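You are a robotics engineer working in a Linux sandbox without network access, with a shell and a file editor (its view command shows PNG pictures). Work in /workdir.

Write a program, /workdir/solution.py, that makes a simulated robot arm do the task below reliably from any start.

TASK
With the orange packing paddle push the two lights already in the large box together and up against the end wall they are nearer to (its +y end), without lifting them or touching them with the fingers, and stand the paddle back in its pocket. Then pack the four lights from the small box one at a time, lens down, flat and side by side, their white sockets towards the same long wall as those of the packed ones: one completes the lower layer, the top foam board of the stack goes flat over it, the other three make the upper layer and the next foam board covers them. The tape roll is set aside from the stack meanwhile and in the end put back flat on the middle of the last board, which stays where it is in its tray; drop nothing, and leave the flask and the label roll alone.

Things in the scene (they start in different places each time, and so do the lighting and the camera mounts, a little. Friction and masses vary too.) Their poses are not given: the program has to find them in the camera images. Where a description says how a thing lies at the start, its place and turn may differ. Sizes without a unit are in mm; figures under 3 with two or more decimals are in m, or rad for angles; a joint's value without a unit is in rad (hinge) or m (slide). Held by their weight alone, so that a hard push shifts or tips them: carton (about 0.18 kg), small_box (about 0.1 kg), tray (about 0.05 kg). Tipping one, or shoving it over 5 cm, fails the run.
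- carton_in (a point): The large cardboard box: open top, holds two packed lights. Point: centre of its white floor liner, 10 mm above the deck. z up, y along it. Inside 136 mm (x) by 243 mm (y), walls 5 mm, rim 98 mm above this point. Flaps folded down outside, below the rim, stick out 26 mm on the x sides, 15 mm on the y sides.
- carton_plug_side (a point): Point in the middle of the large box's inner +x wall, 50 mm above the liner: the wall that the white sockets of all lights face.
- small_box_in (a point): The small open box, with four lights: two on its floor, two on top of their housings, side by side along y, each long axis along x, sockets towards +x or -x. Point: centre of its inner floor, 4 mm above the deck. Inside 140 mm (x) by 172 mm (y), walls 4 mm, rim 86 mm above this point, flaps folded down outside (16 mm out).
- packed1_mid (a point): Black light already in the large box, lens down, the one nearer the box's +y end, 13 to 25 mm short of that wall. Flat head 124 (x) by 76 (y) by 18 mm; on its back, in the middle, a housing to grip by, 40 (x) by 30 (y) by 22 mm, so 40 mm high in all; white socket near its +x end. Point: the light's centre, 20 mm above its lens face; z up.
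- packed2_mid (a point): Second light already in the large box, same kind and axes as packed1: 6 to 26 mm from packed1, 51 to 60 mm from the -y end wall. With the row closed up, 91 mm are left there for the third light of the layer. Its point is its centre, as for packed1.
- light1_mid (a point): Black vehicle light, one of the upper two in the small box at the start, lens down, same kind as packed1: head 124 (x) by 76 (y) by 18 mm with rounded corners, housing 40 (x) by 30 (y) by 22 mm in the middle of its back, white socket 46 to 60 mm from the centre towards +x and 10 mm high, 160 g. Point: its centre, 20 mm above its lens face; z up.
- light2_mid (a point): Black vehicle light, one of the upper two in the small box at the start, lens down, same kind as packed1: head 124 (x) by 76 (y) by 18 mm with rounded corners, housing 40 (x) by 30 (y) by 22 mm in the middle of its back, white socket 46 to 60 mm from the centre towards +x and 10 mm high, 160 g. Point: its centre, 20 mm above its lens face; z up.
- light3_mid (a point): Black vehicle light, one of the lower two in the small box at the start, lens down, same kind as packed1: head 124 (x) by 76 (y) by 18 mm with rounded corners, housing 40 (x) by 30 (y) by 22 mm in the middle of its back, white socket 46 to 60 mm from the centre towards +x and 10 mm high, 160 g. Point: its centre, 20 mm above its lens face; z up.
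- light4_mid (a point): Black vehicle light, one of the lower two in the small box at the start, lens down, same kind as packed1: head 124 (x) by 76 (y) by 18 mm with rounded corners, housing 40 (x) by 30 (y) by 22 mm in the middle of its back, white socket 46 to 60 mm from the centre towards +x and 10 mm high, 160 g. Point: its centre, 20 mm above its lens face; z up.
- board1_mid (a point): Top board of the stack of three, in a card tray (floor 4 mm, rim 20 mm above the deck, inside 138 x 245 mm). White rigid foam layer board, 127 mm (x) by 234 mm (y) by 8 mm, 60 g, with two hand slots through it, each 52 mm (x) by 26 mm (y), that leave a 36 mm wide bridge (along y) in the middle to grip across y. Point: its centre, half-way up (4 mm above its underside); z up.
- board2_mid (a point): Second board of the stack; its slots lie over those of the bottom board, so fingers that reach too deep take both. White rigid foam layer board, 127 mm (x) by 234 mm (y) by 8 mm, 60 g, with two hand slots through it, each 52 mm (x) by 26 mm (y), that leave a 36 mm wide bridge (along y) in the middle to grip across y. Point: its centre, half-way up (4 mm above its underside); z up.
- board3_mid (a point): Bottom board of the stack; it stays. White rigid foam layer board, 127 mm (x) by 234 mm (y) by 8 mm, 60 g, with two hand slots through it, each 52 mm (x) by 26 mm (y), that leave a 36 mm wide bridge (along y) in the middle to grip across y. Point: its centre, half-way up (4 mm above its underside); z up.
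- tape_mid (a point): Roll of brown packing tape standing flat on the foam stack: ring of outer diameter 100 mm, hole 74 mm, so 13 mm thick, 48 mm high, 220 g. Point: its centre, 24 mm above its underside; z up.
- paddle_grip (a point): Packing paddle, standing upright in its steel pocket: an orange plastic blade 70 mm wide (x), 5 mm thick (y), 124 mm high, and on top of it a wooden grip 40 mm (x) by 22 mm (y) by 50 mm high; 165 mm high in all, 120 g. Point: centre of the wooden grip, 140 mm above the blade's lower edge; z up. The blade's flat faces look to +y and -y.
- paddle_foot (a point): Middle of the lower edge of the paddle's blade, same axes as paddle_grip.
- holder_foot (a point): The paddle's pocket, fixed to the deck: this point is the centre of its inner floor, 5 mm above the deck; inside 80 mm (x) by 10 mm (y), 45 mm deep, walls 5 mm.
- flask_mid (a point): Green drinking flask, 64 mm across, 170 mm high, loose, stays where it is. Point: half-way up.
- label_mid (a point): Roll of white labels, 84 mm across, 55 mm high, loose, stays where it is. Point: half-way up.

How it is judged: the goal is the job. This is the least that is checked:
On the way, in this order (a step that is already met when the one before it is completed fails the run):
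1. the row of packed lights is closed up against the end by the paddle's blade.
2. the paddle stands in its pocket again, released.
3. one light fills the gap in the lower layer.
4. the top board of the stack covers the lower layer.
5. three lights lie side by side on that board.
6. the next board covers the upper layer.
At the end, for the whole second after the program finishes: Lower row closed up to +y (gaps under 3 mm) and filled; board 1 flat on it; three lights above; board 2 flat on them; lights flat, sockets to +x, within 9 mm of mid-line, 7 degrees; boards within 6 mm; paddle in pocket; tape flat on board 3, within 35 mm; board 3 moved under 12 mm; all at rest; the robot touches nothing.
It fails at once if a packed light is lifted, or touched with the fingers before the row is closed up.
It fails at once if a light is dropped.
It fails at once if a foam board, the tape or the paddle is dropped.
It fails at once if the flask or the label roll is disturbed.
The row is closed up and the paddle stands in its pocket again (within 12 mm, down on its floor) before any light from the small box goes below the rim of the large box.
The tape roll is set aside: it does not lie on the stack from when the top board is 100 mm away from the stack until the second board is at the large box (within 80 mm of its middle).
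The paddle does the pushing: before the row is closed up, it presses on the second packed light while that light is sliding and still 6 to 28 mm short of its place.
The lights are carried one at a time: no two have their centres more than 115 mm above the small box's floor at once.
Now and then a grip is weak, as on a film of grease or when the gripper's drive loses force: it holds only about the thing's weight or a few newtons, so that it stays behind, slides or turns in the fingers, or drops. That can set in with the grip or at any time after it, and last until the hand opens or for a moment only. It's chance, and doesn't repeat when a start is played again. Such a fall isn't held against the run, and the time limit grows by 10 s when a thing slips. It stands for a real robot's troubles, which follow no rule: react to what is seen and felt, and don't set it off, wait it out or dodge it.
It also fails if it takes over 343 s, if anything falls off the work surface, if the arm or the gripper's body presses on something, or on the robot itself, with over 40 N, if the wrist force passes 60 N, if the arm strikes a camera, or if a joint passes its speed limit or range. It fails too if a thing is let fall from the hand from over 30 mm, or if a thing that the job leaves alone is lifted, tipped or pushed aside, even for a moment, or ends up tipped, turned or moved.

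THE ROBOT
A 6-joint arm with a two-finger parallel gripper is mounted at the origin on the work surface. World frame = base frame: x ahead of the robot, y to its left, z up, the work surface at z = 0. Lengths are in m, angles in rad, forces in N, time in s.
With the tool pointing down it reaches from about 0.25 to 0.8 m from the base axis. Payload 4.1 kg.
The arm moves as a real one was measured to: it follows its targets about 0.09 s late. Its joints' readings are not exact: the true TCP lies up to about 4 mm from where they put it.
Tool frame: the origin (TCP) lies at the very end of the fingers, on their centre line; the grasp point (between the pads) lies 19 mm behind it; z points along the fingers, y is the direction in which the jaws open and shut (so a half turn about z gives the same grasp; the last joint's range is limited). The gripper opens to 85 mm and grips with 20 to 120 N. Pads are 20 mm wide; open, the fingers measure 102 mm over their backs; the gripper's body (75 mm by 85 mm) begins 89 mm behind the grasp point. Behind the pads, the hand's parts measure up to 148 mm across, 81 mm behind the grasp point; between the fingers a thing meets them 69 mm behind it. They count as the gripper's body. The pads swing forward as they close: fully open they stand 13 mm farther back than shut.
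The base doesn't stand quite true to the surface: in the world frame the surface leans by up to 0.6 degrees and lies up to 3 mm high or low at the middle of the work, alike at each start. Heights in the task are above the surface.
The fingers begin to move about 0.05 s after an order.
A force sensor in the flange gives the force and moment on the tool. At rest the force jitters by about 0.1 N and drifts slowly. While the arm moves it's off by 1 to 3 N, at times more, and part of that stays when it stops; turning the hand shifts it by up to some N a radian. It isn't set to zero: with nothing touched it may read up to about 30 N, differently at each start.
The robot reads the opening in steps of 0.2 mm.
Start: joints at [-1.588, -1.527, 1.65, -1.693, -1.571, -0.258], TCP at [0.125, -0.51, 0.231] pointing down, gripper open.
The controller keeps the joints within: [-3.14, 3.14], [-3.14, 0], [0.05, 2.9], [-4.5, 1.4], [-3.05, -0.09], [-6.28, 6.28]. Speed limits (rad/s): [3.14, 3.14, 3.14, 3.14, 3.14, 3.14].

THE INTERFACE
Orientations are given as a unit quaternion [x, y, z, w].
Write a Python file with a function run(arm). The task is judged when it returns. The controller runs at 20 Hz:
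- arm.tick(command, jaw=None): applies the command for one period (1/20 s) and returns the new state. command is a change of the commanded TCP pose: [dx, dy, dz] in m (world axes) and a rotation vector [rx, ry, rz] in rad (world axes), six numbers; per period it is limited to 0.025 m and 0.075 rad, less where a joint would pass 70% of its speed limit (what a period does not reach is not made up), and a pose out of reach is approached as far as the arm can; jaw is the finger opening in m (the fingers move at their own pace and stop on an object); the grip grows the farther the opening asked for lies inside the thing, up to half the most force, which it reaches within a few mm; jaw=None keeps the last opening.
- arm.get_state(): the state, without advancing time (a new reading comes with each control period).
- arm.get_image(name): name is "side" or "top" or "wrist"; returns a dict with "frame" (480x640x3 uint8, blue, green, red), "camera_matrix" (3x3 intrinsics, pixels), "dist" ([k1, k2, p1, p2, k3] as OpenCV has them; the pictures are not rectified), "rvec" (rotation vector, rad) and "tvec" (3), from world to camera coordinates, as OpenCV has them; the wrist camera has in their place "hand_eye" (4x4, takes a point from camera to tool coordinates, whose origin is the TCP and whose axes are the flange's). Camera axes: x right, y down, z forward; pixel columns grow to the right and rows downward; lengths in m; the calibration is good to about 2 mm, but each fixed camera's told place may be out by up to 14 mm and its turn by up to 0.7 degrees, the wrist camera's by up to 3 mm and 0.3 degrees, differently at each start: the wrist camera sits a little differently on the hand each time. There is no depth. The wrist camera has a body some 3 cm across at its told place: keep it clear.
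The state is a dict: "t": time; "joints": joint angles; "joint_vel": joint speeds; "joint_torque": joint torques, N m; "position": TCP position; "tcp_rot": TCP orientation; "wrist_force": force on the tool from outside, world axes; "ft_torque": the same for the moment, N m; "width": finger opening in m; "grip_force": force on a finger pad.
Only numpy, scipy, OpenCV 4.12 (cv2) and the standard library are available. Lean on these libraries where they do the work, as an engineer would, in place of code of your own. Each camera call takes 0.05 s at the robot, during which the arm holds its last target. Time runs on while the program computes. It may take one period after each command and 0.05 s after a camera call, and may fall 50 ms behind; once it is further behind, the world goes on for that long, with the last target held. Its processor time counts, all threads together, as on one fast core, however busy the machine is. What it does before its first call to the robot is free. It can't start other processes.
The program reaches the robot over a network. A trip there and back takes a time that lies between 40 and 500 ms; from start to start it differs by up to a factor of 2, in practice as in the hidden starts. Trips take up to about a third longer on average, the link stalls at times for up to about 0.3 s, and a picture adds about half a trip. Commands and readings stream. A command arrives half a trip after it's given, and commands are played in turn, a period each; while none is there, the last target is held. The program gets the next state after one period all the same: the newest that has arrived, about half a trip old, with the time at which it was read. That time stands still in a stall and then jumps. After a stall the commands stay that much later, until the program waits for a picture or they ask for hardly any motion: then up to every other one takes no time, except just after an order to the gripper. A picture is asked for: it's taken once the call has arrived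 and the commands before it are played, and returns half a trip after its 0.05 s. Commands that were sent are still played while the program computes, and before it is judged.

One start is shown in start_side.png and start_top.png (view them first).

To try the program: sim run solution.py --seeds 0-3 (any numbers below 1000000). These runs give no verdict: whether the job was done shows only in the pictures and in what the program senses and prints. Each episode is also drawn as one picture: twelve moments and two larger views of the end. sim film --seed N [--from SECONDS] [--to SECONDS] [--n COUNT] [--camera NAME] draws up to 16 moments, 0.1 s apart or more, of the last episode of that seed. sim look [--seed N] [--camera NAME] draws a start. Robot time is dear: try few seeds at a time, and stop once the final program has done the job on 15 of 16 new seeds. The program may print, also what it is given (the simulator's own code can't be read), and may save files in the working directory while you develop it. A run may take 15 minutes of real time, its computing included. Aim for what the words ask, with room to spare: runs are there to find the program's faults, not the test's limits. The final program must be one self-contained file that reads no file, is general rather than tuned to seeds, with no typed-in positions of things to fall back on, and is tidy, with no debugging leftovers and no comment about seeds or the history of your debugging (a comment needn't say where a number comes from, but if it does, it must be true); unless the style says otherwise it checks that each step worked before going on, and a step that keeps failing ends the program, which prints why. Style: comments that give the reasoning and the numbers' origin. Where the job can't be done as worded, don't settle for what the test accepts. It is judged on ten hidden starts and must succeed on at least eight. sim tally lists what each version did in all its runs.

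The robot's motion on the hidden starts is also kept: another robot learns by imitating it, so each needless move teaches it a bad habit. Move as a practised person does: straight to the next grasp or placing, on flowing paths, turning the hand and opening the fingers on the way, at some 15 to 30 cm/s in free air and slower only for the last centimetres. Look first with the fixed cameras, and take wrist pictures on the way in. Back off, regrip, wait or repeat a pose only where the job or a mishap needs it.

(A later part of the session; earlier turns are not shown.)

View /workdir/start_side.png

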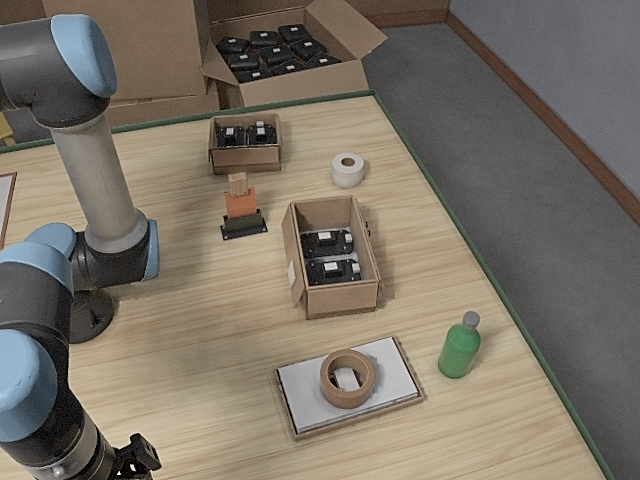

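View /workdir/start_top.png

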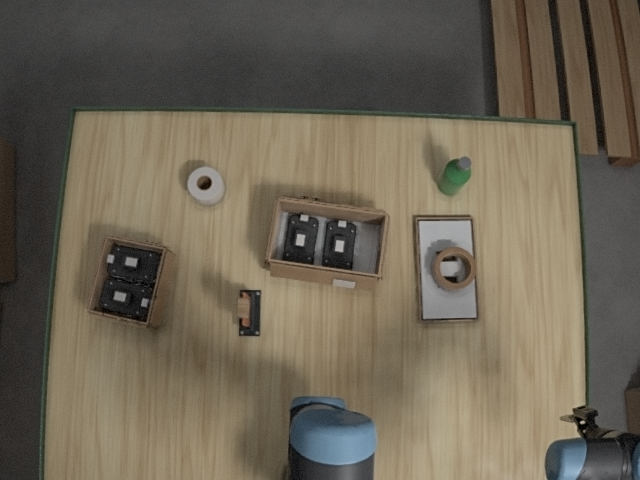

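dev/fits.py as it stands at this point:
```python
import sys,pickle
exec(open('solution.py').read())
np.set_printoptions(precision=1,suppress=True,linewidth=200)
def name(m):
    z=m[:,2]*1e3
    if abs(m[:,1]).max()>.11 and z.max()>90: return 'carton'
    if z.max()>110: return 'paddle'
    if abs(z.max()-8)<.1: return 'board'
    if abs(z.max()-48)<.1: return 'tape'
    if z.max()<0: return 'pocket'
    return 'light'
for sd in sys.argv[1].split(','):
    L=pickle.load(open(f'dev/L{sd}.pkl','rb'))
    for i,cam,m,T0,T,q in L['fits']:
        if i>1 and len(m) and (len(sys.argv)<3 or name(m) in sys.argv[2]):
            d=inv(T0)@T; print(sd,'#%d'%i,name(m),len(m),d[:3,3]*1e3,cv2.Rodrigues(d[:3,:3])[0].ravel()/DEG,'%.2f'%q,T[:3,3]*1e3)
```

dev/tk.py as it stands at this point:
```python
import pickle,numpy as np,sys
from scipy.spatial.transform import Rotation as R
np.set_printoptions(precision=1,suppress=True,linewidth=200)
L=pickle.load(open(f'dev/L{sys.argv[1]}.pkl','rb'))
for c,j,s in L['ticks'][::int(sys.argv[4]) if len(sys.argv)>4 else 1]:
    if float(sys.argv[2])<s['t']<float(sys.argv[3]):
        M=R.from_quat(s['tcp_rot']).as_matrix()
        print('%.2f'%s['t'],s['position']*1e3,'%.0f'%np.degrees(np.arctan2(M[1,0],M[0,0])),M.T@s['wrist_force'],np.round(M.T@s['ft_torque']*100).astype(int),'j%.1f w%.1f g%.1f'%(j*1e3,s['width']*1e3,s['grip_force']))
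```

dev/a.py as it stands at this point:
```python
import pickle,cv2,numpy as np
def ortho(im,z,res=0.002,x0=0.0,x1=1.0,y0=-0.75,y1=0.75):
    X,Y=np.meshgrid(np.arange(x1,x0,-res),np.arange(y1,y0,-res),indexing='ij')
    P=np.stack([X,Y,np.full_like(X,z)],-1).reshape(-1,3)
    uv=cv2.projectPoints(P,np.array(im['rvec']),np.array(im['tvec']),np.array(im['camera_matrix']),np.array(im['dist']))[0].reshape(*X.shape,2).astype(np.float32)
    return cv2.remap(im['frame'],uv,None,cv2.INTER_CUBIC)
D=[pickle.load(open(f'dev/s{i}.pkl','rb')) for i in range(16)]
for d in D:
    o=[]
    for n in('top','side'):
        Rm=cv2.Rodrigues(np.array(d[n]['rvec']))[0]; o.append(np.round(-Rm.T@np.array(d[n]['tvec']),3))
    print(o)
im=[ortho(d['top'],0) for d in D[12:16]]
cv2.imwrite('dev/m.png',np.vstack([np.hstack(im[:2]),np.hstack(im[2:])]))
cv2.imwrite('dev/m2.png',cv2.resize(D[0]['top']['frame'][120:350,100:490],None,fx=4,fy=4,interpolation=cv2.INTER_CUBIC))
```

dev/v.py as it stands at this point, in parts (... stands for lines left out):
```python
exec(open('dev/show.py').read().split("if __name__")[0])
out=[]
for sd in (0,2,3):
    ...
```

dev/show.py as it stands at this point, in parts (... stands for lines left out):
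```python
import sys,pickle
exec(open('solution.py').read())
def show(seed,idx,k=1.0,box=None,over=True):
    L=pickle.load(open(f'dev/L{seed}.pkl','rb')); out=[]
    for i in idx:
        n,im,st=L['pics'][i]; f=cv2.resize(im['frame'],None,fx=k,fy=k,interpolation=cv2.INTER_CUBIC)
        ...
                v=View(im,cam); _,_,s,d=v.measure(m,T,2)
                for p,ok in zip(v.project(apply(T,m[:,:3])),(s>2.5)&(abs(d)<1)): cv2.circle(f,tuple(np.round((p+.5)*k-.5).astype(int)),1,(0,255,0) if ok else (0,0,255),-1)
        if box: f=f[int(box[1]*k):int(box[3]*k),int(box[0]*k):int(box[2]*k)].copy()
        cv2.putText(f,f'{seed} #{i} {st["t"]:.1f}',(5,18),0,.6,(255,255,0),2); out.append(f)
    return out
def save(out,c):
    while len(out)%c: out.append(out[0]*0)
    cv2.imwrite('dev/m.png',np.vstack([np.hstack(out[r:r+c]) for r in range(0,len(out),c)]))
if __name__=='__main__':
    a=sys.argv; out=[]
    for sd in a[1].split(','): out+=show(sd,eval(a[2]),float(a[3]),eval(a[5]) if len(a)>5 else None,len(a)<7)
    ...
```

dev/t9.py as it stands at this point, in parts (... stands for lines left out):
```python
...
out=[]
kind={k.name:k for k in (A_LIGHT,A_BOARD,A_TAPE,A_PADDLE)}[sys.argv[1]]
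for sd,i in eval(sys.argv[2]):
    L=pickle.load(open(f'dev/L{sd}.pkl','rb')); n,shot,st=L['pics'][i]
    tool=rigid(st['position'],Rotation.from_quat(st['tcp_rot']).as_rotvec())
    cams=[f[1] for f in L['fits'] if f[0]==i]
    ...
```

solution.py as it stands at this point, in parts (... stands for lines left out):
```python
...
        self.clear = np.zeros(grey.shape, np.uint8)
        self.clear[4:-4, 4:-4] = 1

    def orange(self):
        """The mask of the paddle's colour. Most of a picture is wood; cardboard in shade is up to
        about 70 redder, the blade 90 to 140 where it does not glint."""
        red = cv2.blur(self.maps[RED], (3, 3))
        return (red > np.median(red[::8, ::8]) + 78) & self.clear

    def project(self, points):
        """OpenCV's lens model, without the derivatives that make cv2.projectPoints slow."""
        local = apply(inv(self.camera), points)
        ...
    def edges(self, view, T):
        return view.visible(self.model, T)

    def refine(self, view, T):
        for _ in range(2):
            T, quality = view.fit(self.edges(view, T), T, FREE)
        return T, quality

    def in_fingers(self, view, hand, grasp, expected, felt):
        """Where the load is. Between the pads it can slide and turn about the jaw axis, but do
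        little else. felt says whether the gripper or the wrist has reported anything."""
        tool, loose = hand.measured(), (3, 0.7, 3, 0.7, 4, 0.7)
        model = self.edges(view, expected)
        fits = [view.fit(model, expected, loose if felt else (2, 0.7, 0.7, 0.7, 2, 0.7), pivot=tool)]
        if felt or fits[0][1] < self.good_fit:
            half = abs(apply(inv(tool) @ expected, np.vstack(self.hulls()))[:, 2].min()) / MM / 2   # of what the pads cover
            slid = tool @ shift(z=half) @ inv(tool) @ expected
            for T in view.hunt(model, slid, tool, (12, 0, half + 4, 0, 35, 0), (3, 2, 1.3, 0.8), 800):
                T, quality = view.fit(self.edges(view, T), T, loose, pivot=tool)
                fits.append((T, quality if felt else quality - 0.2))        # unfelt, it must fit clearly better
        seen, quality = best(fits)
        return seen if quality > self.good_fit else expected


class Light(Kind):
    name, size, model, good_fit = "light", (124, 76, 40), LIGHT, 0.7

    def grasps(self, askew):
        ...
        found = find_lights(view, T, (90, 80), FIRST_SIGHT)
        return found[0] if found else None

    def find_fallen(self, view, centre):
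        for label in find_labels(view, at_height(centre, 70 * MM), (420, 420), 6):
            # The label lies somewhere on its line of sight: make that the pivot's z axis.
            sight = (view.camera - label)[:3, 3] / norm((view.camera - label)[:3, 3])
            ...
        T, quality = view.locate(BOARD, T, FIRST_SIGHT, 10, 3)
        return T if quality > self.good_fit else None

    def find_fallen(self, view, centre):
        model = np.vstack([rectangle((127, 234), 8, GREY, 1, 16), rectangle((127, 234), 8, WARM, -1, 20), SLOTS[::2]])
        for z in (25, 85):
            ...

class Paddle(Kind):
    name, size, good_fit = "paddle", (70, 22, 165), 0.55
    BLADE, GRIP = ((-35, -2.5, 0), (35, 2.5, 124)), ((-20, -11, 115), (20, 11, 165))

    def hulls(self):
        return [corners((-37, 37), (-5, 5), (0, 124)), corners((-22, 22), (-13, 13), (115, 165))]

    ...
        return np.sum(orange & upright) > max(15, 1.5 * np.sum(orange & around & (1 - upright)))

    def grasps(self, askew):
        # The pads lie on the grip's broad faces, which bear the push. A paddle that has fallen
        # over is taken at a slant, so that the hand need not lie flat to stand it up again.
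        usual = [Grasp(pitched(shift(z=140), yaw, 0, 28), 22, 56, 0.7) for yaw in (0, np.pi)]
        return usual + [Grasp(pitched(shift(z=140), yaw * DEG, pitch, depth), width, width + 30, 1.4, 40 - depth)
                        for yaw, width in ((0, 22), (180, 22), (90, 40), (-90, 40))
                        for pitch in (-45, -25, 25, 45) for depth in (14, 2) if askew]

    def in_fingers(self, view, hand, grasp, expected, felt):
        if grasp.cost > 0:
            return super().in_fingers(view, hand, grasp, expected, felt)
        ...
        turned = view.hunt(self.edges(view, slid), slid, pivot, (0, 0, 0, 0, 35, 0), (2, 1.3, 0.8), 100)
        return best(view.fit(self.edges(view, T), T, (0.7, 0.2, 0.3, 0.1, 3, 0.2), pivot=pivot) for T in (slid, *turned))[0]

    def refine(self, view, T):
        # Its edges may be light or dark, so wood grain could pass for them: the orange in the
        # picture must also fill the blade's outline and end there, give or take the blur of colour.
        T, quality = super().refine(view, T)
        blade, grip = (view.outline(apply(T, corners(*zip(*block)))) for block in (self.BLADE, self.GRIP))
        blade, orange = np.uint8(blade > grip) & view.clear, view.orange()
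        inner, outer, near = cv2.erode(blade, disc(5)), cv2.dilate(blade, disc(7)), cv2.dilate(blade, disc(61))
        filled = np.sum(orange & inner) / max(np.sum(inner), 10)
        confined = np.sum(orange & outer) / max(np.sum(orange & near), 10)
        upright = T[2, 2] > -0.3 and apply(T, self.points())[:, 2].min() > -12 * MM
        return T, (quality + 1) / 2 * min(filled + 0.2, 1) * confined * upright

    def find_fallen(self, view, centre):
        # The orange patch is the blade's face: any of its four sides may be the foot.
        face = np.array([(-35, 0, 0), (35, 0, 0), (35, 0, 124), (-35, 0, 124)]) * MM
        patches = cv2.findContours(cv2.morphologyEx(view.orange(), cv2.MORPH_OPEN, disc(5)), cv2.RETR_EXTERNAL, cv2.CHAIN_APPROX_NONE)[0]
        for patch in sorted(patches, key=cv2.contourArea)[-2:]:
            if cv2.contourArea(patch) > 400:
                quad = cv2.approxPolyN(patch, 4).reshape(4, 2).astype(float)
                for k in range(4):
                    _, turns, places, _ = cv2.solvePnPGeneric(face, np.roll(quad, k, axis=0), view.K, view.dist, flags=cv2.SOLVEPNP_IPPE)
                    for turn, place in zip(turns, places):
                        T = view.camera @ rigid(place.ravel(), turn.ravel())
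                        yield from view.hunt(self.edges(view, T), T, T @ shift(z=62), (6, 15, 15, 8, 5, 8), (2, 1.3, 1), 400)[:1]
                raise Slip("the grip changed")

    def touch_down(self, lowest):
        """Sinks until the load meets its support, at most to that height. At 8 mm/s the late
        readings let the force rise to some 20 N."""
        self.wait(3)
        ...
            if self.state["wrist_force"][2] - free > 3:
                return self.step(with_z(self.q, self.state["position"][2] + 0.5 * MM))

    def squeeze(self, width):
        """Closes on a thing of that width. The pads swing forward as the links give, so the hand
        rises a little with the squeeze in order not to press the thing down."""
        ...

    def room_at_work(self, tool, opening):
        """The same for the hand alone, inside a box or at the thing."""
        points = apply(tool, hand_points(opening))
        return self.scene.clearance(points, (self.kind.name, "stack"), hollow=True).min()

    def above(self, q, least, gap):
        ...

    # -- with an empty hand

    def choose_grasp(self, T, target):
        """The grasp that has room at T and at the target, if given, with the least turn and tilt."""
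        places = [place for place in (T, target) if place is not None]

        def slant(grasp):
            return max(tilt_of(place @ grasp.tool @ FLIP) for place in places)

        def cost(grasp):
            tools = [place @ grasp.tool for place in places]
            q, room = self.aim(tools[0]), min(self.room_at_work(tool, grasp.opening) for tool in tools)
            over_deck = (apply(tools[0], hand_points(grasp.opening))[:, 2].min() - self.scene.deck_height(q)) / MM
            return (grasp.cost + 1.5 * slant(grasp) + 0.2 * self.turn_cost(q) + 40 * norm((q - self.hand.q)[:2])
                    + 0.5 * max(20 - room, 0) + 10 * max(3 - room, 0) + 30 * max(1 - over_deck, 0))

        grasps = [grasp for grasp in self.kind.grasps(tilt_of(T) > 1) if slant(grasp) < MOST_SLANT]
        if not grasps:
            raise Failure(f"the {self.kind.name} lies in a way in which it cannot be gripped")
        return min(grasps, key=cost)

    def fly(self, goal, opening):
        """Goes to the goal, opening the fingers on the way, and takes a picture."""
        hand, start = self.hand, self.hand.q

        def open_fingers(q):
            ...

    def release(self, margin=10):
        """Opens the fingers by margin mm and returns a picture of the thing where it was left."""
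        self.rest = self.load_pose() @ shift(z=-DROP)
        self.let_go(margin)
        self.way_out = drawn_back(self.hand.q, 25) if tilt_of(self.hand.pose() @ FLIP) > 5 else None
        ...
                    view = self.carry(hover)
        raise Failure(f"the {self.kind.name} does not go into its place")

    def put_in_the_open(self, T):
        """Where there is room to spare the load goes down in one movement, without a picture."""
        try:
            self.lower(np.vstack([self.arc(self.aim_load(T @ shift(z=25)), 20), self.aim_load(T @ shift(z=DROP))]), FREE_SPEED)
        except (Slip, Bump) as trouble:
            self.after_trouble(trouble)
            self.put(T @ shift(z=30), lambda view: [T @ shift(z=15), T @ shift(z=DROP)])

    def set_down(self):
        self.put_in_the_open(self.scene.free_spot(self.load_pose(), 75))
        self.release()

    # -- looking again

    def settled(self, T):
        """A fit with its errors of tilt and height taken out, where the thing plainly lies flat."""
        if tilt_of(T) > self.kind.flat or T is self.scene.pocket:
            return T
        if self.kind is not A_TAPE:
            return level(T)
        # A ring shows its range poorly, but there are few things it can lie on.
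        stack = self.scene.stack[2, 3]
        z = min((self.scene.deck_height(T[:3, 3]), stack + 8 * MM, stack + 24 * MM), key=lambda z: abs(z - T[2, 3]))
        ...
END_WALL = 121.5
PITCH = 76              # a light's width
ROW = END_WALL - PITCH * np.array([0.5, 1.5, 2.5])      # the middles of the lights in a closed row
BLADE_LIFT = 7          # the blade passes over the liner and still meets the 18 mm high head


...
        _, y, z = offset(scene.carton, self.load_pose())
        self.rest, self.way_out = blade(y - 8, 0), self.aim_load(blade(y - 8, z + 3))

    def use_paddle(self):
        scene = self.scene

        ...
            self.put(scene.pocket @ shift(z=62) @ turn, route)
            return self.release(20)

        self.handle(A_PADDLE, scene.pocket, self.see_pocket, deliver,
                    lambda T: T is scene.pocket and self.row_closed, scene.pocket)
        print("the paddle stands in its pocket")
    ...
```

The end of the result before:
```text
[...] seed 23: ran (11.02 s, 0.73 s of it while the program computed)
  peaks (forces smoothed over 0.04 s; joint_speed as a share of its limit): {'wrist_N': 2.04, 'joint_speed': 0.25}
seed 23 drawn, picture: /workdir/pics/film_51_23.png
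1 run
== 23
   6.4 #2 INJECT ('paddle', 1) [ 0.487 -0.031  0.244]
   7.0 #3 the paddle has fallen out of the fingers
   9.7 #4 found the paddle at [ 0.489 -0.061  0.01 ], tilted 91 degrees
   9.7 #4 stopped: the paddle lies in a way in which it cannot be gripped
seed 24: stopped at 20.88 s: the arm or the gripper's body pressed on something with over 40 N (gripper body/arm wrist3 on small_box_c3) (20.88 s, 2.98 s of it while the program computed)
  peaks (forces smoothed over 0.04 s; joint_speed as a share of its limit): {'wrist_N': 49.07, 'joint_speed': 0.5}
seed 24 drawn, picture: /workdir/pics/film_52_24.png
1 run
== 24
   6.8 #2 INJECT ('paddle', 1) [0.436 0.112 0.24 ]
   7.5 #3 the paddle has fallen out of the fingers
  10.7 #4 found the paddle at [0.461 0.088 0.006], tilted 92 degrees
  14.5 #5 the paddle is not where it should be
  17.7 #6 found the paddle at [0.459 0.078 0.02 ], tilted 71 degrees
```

```bash
cd /workdir && python3 - <<'E'
import sys; sys.argv=['x']
exec(open('dev/show.py').read().split("if __name__")[0])
def show2(seed,idx):
    L=pickle.load(open(f'dev/L{seed}.pkl','rb')); out=[]
    for i in idx:
        if i>=len(L['pics']): continue
        n,im,st=L['pics'][i]; f=im['frame'].copy()
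        cv2.putText(f,f'{seed} #{i} {st["t"]:.1f}',(5,18),0,.6,(255,255,0),2); out.append(cv2.resize(f,(480,360)))
    return out
save(show2(20,[4,5,6,7,8,9,10])+show2(22,[3,4,5,6])+show2(23,[4])+show2(24,[4,5,6,7]),4)
E
python3 dev/fits.py 20 paddle | awk '$2=="#5"||$2=="#7"' | head -40; python3 dev/tk.py 20 12.2 13.4| cut -c1-110;  python3 dev/tk.py 20 21 22.2| cut -c1-110
```

View /workdir/dev/m.png

```text
20 #5 paddle 119 [ 2.2  4.8 -3.6] [ 1.4 -0.5 -1.4] 0.70 [ 624.3 -129.4    3. ]
20 #5 paddle 129 [ 1.4 -0.9 -1.8] [-0.6 -0.5 -0.3] 0.74 [ 625.7 -129.3    1. ]
20 #7 paddle 115 [-0.4  2.3 -0.5] [ 0.5  0.2 -1. ] 0.74 [ 627.9 -125.9   -1.5]
20 #7 paddle 111 [ 0.4  1.8 -0.2] [ 0.6 -0.1  0.6] 0.75 [ 628.3 -124.3   -0.8]
20 #7 paddle 122 [ 1.9  1.7 -1.1] [ 0.7 -0.7 -1.3] 0.75 [ 628.8 -124.3    0.5]
20 #7 paddle 129 [ 0.3 -0.1 -0.1] [-0.  -0.1 -0.2] 0.73 [ 629.1 -124.4    0.3]
20 #7 paddle 108 [ 3.   2.4 -1.3] [ 0.9 -1.2 -1.5] 0.75 [ 628.7 -124.3    0.6]
20 #7 paddle 129 [ 0.3 -0.2 -0.1] [-0.1 -0.1 -0.2] 0.73 [ 629.  -124.4    0.4]
20 #7 paddle 116 [ 2.5  1.2 -0.8] [ 0.5 -0.9 -1.6] 0.73 [ 628.6 -124.2    0.6]
20 #7 paddle 129 [ 0.5 -0.3 -0.1] [-0.1 -0.2 -0.2] 0.73 [ 629.1 -124.4    0.4]
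20 #7 paddle 107 [2.3 2.6 0.7] [ 1.1 -0.8 -0.8] 0.76 [ 628.8 -124.1   -0.1]
20 #7 paddle 129 [ 0.3 -0.1  0.4] [-0.  -0.1  0. ] 0.73 [ 629.1 -124.3    0.2]
20 #7 paddle 129 [ 1.4 -0.2  1.1] [-0.1 -0.5  0.1] 0.71 [ 628.7 -124.3    0.1]
20 #7 paddle 129 [ 0.4 -0.   0.3] [-0.  -0.2 -0. ] 0.74 [ 629.1 -124.4    0.4]
12.24 [ 627.5 -199.3  183.9] -89 [  3.3 -18.5  -5.5] [14  8  7] j70.0 w70.0 g0.0
12.28 [ 627.6 -198.8  177.6] -90 [  4.6 -18.6  -4.6] [12 10  6] j70.0 w70.0 g0.0
12.34 [ 627.6 -198.1  168.4] -90 [  4.7 -18.8  -4.6] [14  9  7] j70.0 w70.0 g0.0
12.39 [ 627.6 -197.6  160.6] -90 [  3.2 -18.5  -4.5] [13 11  7] j70.0 w70.0 g0.0
12.44 [ 627.5 -197.2  152.7] -90 [  3.  -17.5  -4.6] [13 10  7] j70.0 w70.0 g0.0
12.48 [ 627.4 -196.8  146.4] -90 [  3.5 -18.2  -2.7] [14 11  6] j70.0 w70.0 g0.0
12.54 [ 627.3 -196.3  138.2] -90 [  3.1 -18.4  -3.5] [13 11  7] j70.0 w70.0 g0.0
12.58 [ 627.2 -196.   133.2] -90 [  3.6 -18.2  -4.1] [13 10  8] j70.0 w70.0 g0.0
12.63 [ 627.1 -195.7  128. ] -90 [  3.2 -18.5  -4.1] [13 10  7] j70.0 w70.0 g0.0
12.69 [ 627.  -195.4  123.2] -90 [  4.1 -18.8  -3.9] [12 11  6] j70.0 w70.0 g0.0
12.74 [ 627.  -195.2  120.1] -90 [  3.8 -18.7  -3.7] [14 10  7] j70.0 w70.0 g0.0
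12.79 [ 627.  -195.1  117.3] -90 [  3.4 -18.9  -4.1] [13  9  7] j70.0 w70.0 g0.0
12.84 [ 627. -195.  115.] -90 [  3.2 -19.2  -4. ] [14 10  7] j70.0 w70.0 g0.0
12.89 [ 627.  -194.9  113.2] -90 [  3.8 -19.6  -5. ] [29 11  7] j70.0 w70.0 g0.2
12.93 [ 627.  -194.8  112.1] -90 [  3.5 -19.3  -5.2] [31 10  7] j64.0 w70.0 g0.2
12.99 [ 627.  -194.7  111.1] -90 [  3.4 -19.2  -5.1] [31  9  7] j58.0 w70.0 g0.3
13.04 [ 627.  -194.7  110.6] -90 [  3.  -19.3  -4.8] [29  9  8] j52.0 w70.0 g0.2
13.08 [ 627.2 -194.8  110.9] -90 [  0.6 -17.3 -14.4] [-31 -67   7] j46.0 w65.8 g35.4
13.14 [ 627.3 -194.6  111. ] -90 [  1.3 -18.8 -10.5] [ 32 -61   9] j40.0 w62.4 g63.6
13.19 [ 627.3 -194.6  111.1] -90 [  1.2 -18.4 -10.6] [ 20 -64  10] j40.0 w62.1 g63.5
13.24 [ 627.3 -194.6  111.1] -90 [  1.3 -18.8 -10.4] [ 21 -63  10] j38.0 w62.1 g63.5
13.29 [ 627.3 -194.6  111.1] -90 [  1.3 -18.8 -10.2] [ 24 -61   8] j36.0 w62.1 g63.5
13.34 [ 627.3 -194.6  111.1] -90 [  1.3 -19.   -9.1] [ 37 -55   9] j30.0 w62.1 g63.8
13.39 [ 627.3 -194.6  111.2] -90 [  1.7 -19.6  -7.5] [ 50 -48  10] j52.0 w61.9 g64.1
21.05 [ 398.4 -153.9  206.3] -84 [  5.6 -17.4   0.6] [ 20 -79   3] j38.6 w38.8 g32.1
21.10 [ 398.5 -154.   204.1] -84 [  5.7 -18.3   0.1] [ 20 -77   3] j38.6 w38.8 g32.1
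21.15 [ 398.7 -154.2  200.8] -84 [  5.4 -18.   -0. ] [ 20 -73   3] j38.6 w38.8 g32.1
21.20 [ 398.8 -154.3  196.6] -84 [  4.8 -16.4   0.9] [ 19 -72   2] j38.6 w38.8 g32.1
21.25 [ 398.8 -154.4  191.5] -84 [  4.2 -17.8   2. ] [ 19 -73   3] j38.6 w38.8 g32.1
21.29 [ 398.8 -154.4  187. ] -84 [  5.1 -17.8   1. ] [ 20 -76   2] j38.6 w38.8 g32.1
21.35 [ 398.7 -154.4  181. ] -84 [  5.2 -16.7   0.5] [ 19 -77   2] j38.6 w38.8 g32.1
21.40 [ 398.7 -154.4  176.5] -84 [  5.6 -17.3   1.5] [ 19 -78   3] j38.6 w38.8 g32.1
21.45 [ 399.5 -155.4  174.2] -84 [ 19.8 -13.1 -40.9] [-176  321  -13] j38.6 w38.8 g37.7
21.50 [ 400.4 -156.8  173.2] -84 [ 27.3  -6.3 -62.7] [-418  562  -49] j38.6 w38.8 g47.0
21.55 [ 399.7 -155.4  168.1] -84 [  4.1 -17.7   3.2] [ 9 -8  7] j38.6 w38.8 g33.7
21.60 [ 398.4 -154.5  165.6] -84 [  3.8 -18.6   9.9] [36 -2  4] j38.6 w38.8 g32.9
21.65 [ 398.3 -154.5  172.4] -84 [  6.3 -17.    2.7] [16 35  2] j38.6 w38.8 g33.1
21.70 [ 399.  -154.6  177.5] -84 [  5.3 -17.8   0.4] [ 25 -57   3] j38.6 w38.8 g33.8
21.75 [ 399.  -154.5  178.9] -84 [  4.9 -17.6   1.7] [ 21 -75   4] j38.6 w38.8 g33.8
21.80 [ 398.9 -154.4  179.1] -84 [  4.6 -18.    2.1] [ 20 -76   4] j38.6 w38.8 g33.8
21.85 [ 398.8 -154.4  179. ] -84 [  4.5 -18.2   1.6] [ 20 -75   3] j38.6 w38.8 g33.8
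21.89 [ 398.7 -154.3  179.1] -84 [  4.6 -17.6   2.2] [ 21 -79   2] j38.6 w38.8 g33.8
21.94 [ 398.7 -154.3  179.9] -84 [  4.4 -17.5   2.6] [ 21 -79   3] j38.6 w38.8 g33.8
22.00 [ 398.6 -154.3  182.2] -84 [  5.7 -17.2   2.4] [ 22 -79   3] j38.6 w38.8 g33.8
22.05 [ 398.7 -154.3  185.1] -84 [  4.3 -17.8   1.1] [ 22 -76   3] j38.6 w38.8 g33.8
22.10 [ 398.7 -154.3  188.4] -84 [  4.4 -18.6   1.6] [ 21 -73   3] j38.6 w38.8 g33.8
22.15 [ 398.8 -154.4  191.2] -84 [  4.4 -17.7   0.3] [ 21 -71   2] j38.6 w38.8 g33.8
```

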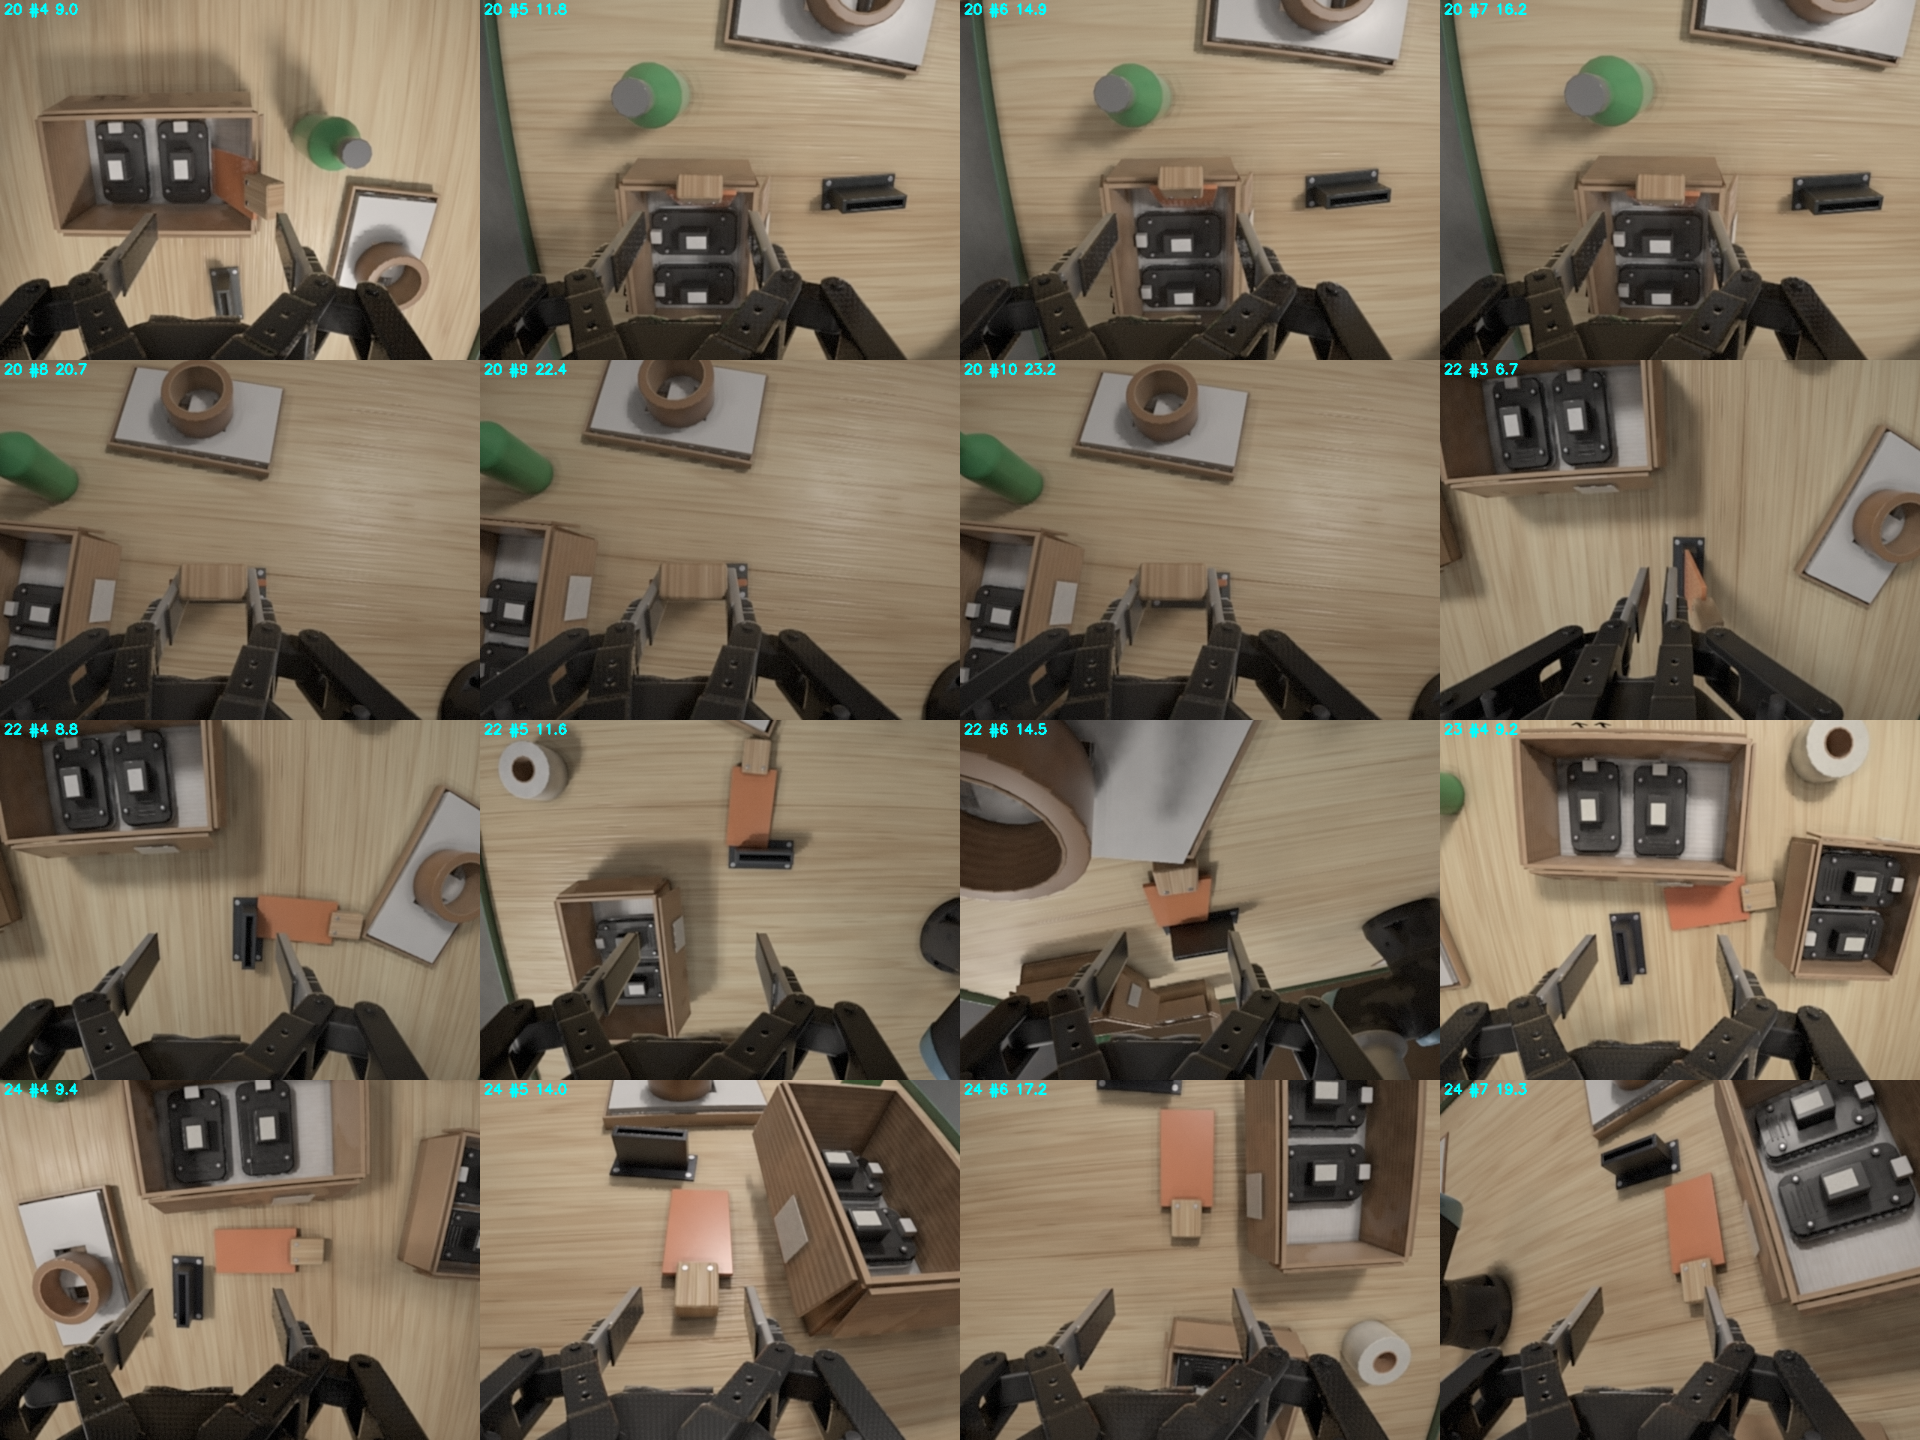

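```bash
cd /workdir && python3 - <<'E'
import pickle
exec(open('solution.py').read())
out=[]
for sd,i in [(20,4),(20,6),(22,4),(22,5),(22,6),(23,4),(24,4),(24,5),(24,6),(24,7),(11,23),(1,6)]:
    L=pickle.load(open(f'dev/L{sd}.pkl','rb')); n,shot,st=L['pics'][i]
    view=View(shot,np.eye(4)); red=cv2.blur(view.maps[RED],(3,3)); med=np.median(red)
    f=shot['frame'].copy(); f[(red>med+35)]=(255,0,0); f[(red>med+55)]=(255,255,0); f[(red>med+78)]=(0,255,0); out.append(cv2.resize(f,(480,360)))
cv2.imwrite('dev/m.png',np.vstack([np.hstack(out[r:r+4]) for r in range(0,12,4)]))
E
python3 dev/t9.py paddle "[(22,4),(22,5),(22,6),(23,4),(24,4),(24,5),(24,6),(24,7)]" 2>&1 | grep -A1 "s$" | grep -v "^--"; cp dev/m.png dev/m2.png;  python3 - <<'E'
import pickle
exec(open('solution.py').read())
out=[]
for sd,i in [(20,4),(20,6),(22,4),(22,5),(22,6),(23,4),(24,4),(24,5),(24,6),(24,7),(11,23),(1,6)]:
    L=pickle.load(open(f'dev/L{sd}.pkl','rb')); n,shot,st=L['pics'][i]
    view=View(shot,np.eye(4)); red=cv2.blur(view.maps[RED],(3,3)); med=np.median(red)
    f=shot['frame'].copy(); f[(red>med+35)]=(255,0,0); f[(red>med+55)]=(255,255,0); f[(red>med+78)]=(0,255,0); out.append(cv2.resize(f,(480,360)))
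cv2.imwrite('dev/m.png',np.vstack([np.hstack(out[r:r+4]) for r in range(0,12,4)]))
E
```

View /workdir/dev/m.png

```text
22 4 0.82s
   0.49 [ 476.39 -201.04  116.  ] [0.03 0.11 0.99] [-0.06 -0.99  0.12] tilt 7
22 5 0.75s
   0.93 [ 417.89 -168.71   13.47] [-0.08 -1.   -0.03] [ 0.99 -0.08 -0.15] tilt 91
22 6 0.72s
   0.86 [ 414.59 -160.89    1.38] [-0.06 -1.    0.06] [ 1.   -0.06 -0.  ] tilt 87
23 4 0.81s
   0.82 [489.12 -60.67   9.81] [ 0.09 -1.   -0.01] [ 0.85  0.08 -0.52] tilt 91
24 4 0.76s
   0.91 [460.92  88.13   6.05] [-0.07 -1.   -0.03] [ 1.   -0.07  0.06] tilt 92
24 5 0.76s
   0.00 [ 442.75  405.54 -315.29] [-0.47 -0.76  0.44] [-0.31 -0.33 -0.89] tilt 64
24 6 0.80s
   0.82 [459.16  78.13  19.52] [-0.03 -0.94  0.33] [ 0.89 -0.18 -0.43] tilt 71
24 7 0.82s
   0.91 [457.94  90.49  -1.  ] [-0.06 -1.    0.05] [ 1.   -0.06  0.  ] tilt 87
```

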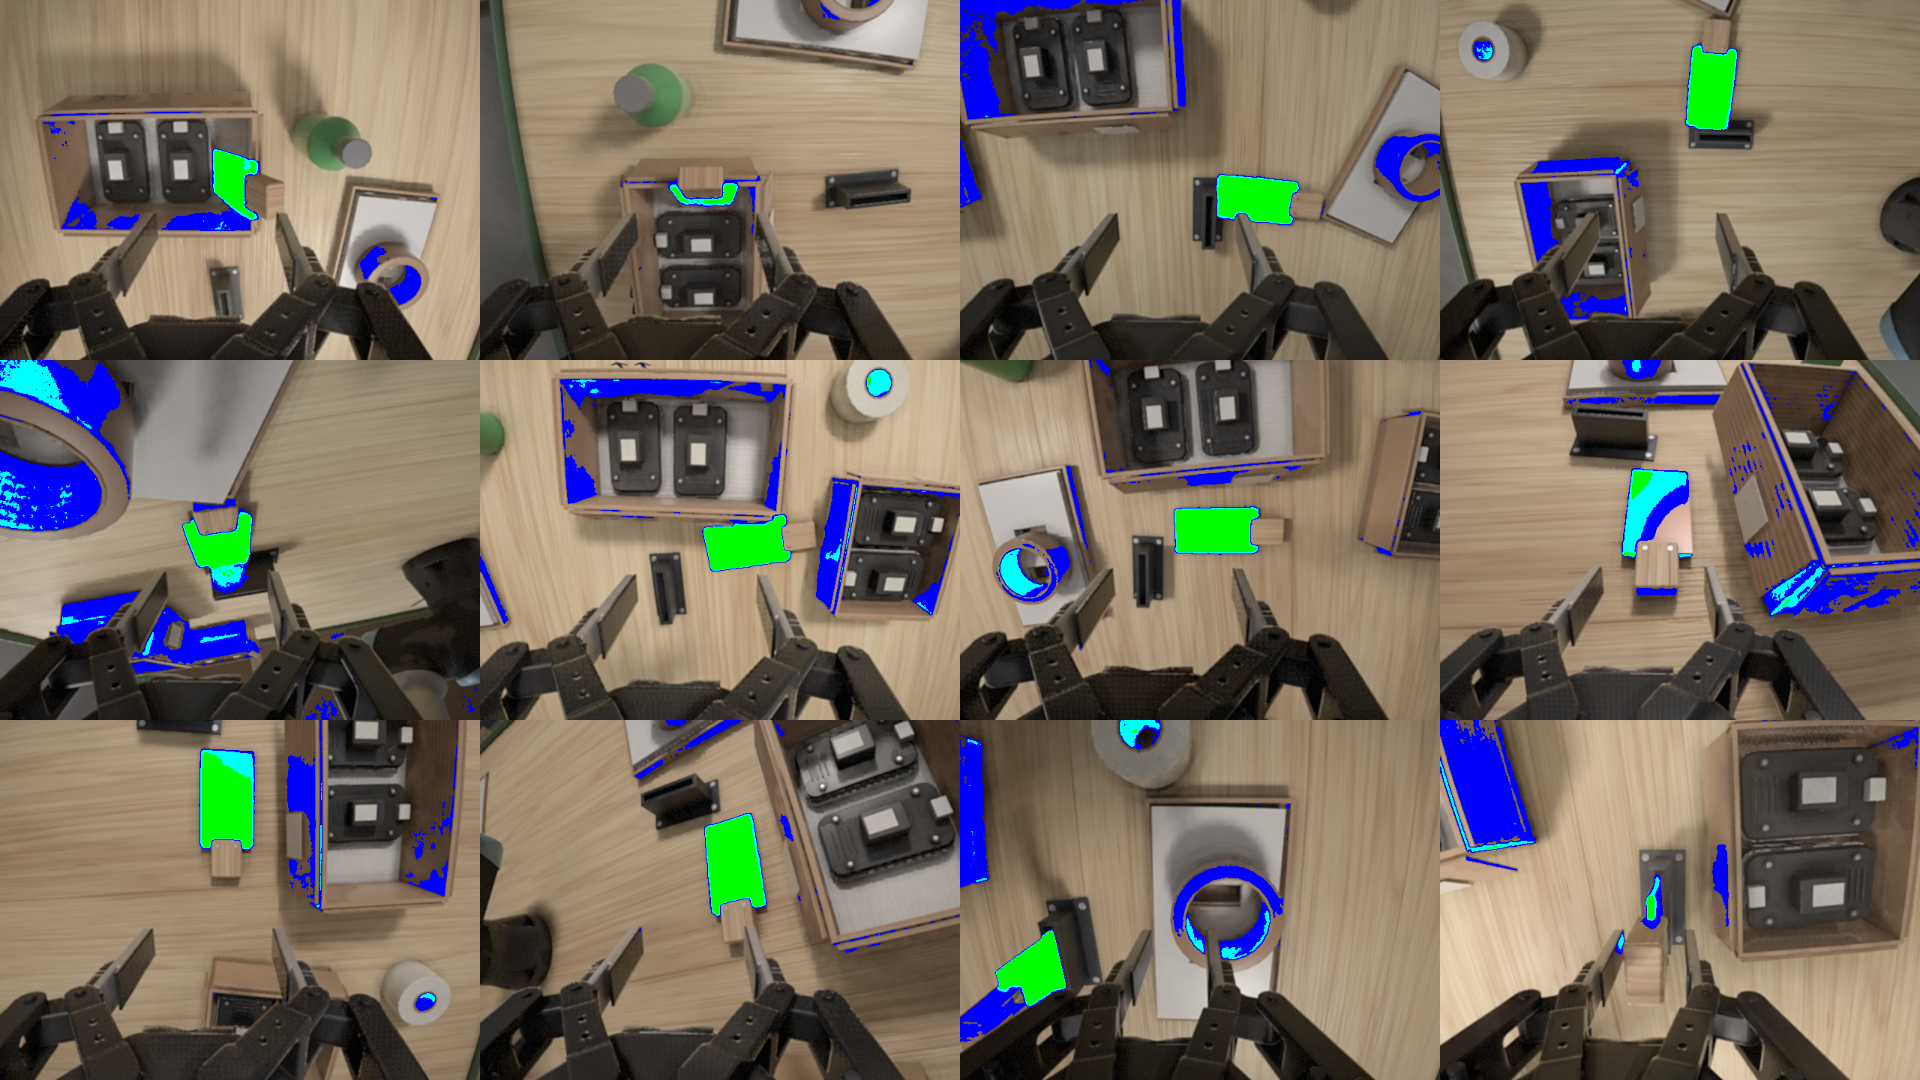

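```bash
cd /workdir && cat > dev/e7.py <<'E'
exec(open('dev/ed.py').read())
between('    def orange(self):','    def project','''    def orange(self, least=78):
        """The mask of the paddle's colour. Most of a picture is wood; cardboard in shade is up to
        about 70 redder, the blade 90 to 140, but only 35 where it glints."""
        red = cv2.blur(self.maps[RED], (3, 3))
        return (red > np.median(red[::8, ::8]) + least) & self.clear

''')
rep('''((-20, -11, 115), (20, 11, 165))
''','''((-20, -11, 115), (20, 11, 165))
    LYING = rigid([0, 0, 2.5 * MM], [-85.8 * DEG, 0, 0])       # on its foot and the near edge of its grip
''')
between('''        # The pads lie on the grip's broad faces''','    def in_fingers','''        # The pads lie on the grip's broad faces, which bear the push. A paddle that has fallen
        # over is taken at 45 degrees, so that the hand need not lie flat to stand it up again,
        # or, where there is no room for that, from straight above to be moved into the open.
        usual = [Grasp(pitched(shift(z=140), yaw, 0, 28), 22, 56, 0.7) for yaw in (0, np.pi)]
        return usual + [Grasp(pitched(shift(z=148), yaw * DEG, pitch, depth), 40, 64, 1.4, 100)
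                        for yaw in (90, -90) for pitch, depth in ((-45, 3), (-86, 8)) if askew]

''')
between('    def refine(self, view, T):\n        # Its','    def find_fallen(self, view, centre):\n        # The orange','''    def refine(self, view, T):
        def rated(T, quality):
            # Its edges may be light or dark, so wood grain could pass for them: the orange in the
            # picture must also fill the blade's outline and end there, give or take the colour's blur.
            blade, grip = (view.outline(apply(T, corners(*zip(*block)))) for block in (self.BLADE, self.GRIP))
            blade, orange = np.uint8(blade > grip) & view.clear, view.orange()
            inner, outer, near = cv2.erode(blade, disc(5)), cv2.dilate(blade, disc(7)), cv2.dilate(blade, disc(61))
            filled = np.sum(view.orange(35) & inner) / max(np.sum(inner), 10)
            confined = np.sum(orange & outer) / max(np.sum(orange & near), 10)
            possible = tilt_of(T) < 105 and apply(T, self.points())[:, 2].min() > -12 * MM
            return T, (quality + 1) / 2 * min(filled + 0.2, 1) * confined * possible

        fits = [rated(*super().refine(view, T))]
        if 60 < tilt_of(T) < 120:
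            # Seen face on, its tilt and height are uncertain. Most likely it lies on the deck.
            middle = view.slide(T @ shift(z=62), 7 * MM)[:2, 3]
            base = pose(*middle, 0, np.arctan2(-T[0, 2], T[1, 2])) @ shift(y=-62)
            T = base @ self.LYING
            T, quality = rated(*view.fit(self.edges(view, T), T, (5, 5, 1, 0.3, 0.3, 5), (6, 4, 2, 2), base))
            fits.append((T, quality + 0.1))
        return best(fits)

''')
between('    def choose_grasp(self','    def fly(','''    def choose_grasp(self, T, target):
        """The grasp with the least turn and tilt among those that have room at T and at the
        target, if given, or failing that at T alone."""
        def room_and_slant(grasp, places):
            tools = [place @ grasp.tool for place in places]
            return min(self.room_at_work(tool, grasp.opening) for tool in tools), max(tilt_of(tool @ FLIP) for tool in tools)

        def cost(grasp, room, slant):
            q = self.aim(T @ grasp.tool)
            over_deck = (apply(T @ grasp.tool, hand_points(grasp.opening))[:, 2].min() - self.scene.deck_height(q)) / MM
            return (grasp.cost + 1.5 * slant + 0.2 * self.turn_cost(q) + 40 * norm((q - self.hand.q)[:2])
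                    + 0.5 * max(20 - room, 0) + 10 * max(3 - room, 0) + 30 * max(1 - over_deck, 0))

        for places, least_room in (([T] if target is None else [T, target], 8), ([T], -4)):
            options = [(grasp, *room_and_slant(grasp, places)) for grasp in self.kind.grasps(tilt_of(T) > 1)]
            options = [(grasp, -cost(grasp, room, slant)) for grasp, room, slant in options
                       if room > least_room and slant < MOST_SLANT]
            if options:
                return best(options)[0]
        raise Failure(f"the {self.kind.name} lies where it cannot be gripped")

''')
rep('''        points = apply(tool, hand_points(opening))
        return self.scene.clearance(points, (self.kind.name, "stack"), hollow=True).min()''','''        skip = (self.kind.name, "stack" if self.kind in (A_BOARD, A_TAPE) else None)
        return self.scene.clearance(apply(tool, hand_points(opening)), skip, hollow=True).min()''')
between('    def set_down(self):','    # -- looking again','''    def set_down(self):
        """Puts the load down in the open, to be gripped anew, and returns a picture of it."""
        if self.kind is A_PADDLE:
            # With its grip towards the robot, the hand can lean back over the empty deck.
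            spot = self.scene.free_spot(self.load_pose(), 110, ("paddle",))
            place = pose(*spot[:3, 3], np.arctan2(spot[0, 3], -spot[1, 3])) @ shift(y=-110) @ A_PADDLE.LYING
            place = min((place, place @ HALF_TURN), key=lambda T: tilt_of(T @ inv(self.in_hand) @ FLIP))
        else:
            place = self.scene.free_spot(self.load_pose(), 75)
        self.put_in_the_open(place)
        return self.release()

''')
between('    def put_in_the_open','    def set_down','''    def put_in_the_open(self, T):
        """Where there is room to spare the load goes down in one movement, without a picture."""
        over, down = shift(z=25) @ T, shift(z=DROP) @ T
        try:
            self.lower(np.vstack([self.arc(self.aim_load(over), 20), self.aim_load(down)]), FREE_SPEED)
        except (Slip, Bump) as trouble:
            self.after_trouble(trouble)
            self.put(over, lambda view: [shift(z=15) @ T, down])

''')
rep("self.rest = self.load_pose() @ shift(z=-DROP)","self.rest = shift(z=-DROP) @ self.load_pose()")
between('''        """Sinks until the load meets''','    def squeeze','''        """Sinks, at most to that height, and returns whether the load has met something. At
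        8 mm/s the late readings let the force rise to some 20 N."""
        self.wait(3)
        free = self.state["wrist_force"][2]
        while self.q[2] > lowest:
            self.step(with_z(self.q, self.q[2] - 0.4 * MM))
            if self.state["wrist_force"][2] - free > 3:
                self.step(with_z(self.q, self.state["position"][2] + 0.5 * MM))
                return True
        return False

''')
between('    def use_paddle(self):','        self.handle(A_PADDLE','''    def feel_for_slot(self, pocket):
        """A blade that has moved in the fingers is known to some 5 mm, and the slot leaves it
        2.5 mm to either side. Tries it gently at the rim, and beside that if it does not go in."""
        hand = self.hand
        for x, y in ((0, 0), (0, 4), (0, -4), (6, 0), (-6, 0), (6, 4), (-6, 4), (6, -4), (-6, -4)):
            hand.follow([self.aim_load(pocket @ shift(x, y, POCKET_DEPTH + FEEL))], NEAR_SPEED, 8, 4)
            if not hand.touch_down(hand.q[2] - 2 * FEEL * MM):
                return pocket @ shift(x, y)
            hand.follow([with_z(hand.q, hand.q[2] + 5 * MM)], NEAR_SPEED)
        raise Failure("the paddle does not go into its pocket")

    def use_paddle(self):
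        scene = self.scene

        def deliver():
            if tilt_of(scene.pocket @ self.grasp.tool @ FLIP) > MOST_SLANT:
                return self.set_down()
            # A paddle picked up from a fall goes back to its pocket first, for a proper grip.
            if not self.row_closed and self.grasp.cost == 0:
                self.push_row()
            pocket = scene.pocket @ self.better_way_round(scene.pocket)

            def route(view):
                if self.has_moved:
                    return [self.feel_for_slot(pocket) @ shift(z=DROP)]
                return [pocket @ shift(z=z) for z in (POCKET_DEPTH + 5, DROP)]

            self.put(pocket @ shift(z=POCKET_DEPTH + 17), route)
            return self.release(20)

''')
rep("BLADE_LIFT = 7 ","POCKET_DEPTH = 45\nBLADE_LIFT = 7 ")
save()
E
python3 dev/e7.py;  python3 dev/t9.py paddle "[(20,4),(22,4),(22,5),(22,6),(23,4),(24,4),(24,5),(24,6),(24,7)]" 2>&1 | grep -A1 "s$" | grep -v "^--"; grep -n "route(view)\]" -B4 -A12 solution.py
```

```text
20 4 0.89s
   0.83 [ 622.3  -135.37    4.03] [ 0.03 -0.46  0.89] [ 1.    0.03 -0.01] tilt 27
22 4 0.89s
   0.92 [ 417.23 -169.83    1.76] [-0.06 -1.    0.07] [-1.    0.06  0.  ] tilt 86
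22 5 0.87s
   0.93 [ 417.89 -168.71   13.47] [-0.08 -1.   -0.03] [ 0.99 -0.08 -0.15] tilt 91
22 6 0.93s
   0.96 [ 414.47 -163.      1.56] [-0.06 -1.    0.06] [-1.    0.06  0.  ] tilt 86
23 4 0.88s
   0.93 [488.14 -60.65   1.94] [ 0.11 -0.99  0.07] [-0.99 -0.11  0.  ] tilt 86
24 4 0.87s
   0.99 [459.81  86.98   3.1 ] [-0.05 -1.    0.08] [-1.    0.05 -0.  ] tilt 86
24 5 0.87s
   0.55 [430.64  13.64   1.88] [0.04 1.   0.07] [ 1.   -0.04 -0.  ] tilt 86
24 6 0.85s
   0.98 [459.23  88.89   2.63] [-0.06 -1.    0.07] [-1.    0.06  0.  ] tilt 86
24 7 0.88s
   0.99 [458.33  89.86   0.43] [-0.06 -1.    0.07] [-1.    0.06 -0.  ] tilt 86
1271-        """Carries the load to the hover pose and lowers it along the poses that route makes of
1272-        the picture taken there. The first of them is where it must be in line with its place."""
1273-        hand, view = self.hand, self.carry(hover)
1274-        for _ in range(TRIES):
1275:            qs = [self.aim_load(T) for T in route(view)]
1276-            if self.kind is A_LIGHT and self.room_at_work(hand_pose(qs[-1]), self.grasp.width + 10) < 2:
1277-                self.set_down()
1278-                raise Mishap("the light sat too much askew in the fingers to go into the carton")
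1279-            try:
1280-                return self.lower(self.way_down(*[q for q in qs[:-1] if q[2] < hand.q[2]], qs[-1]))
1281-            except (Slip, Bump) as trouble:
1282-                view = self.after_trouble(trouble)
1283-                if isinstance(trouble, Bump):
1284-                    view = self.carry(hover)
1285-        raise Failure(f"the {self.kind.name} does not go into its place")
1286-
1287-    def put_in_the_open(self, T):
```

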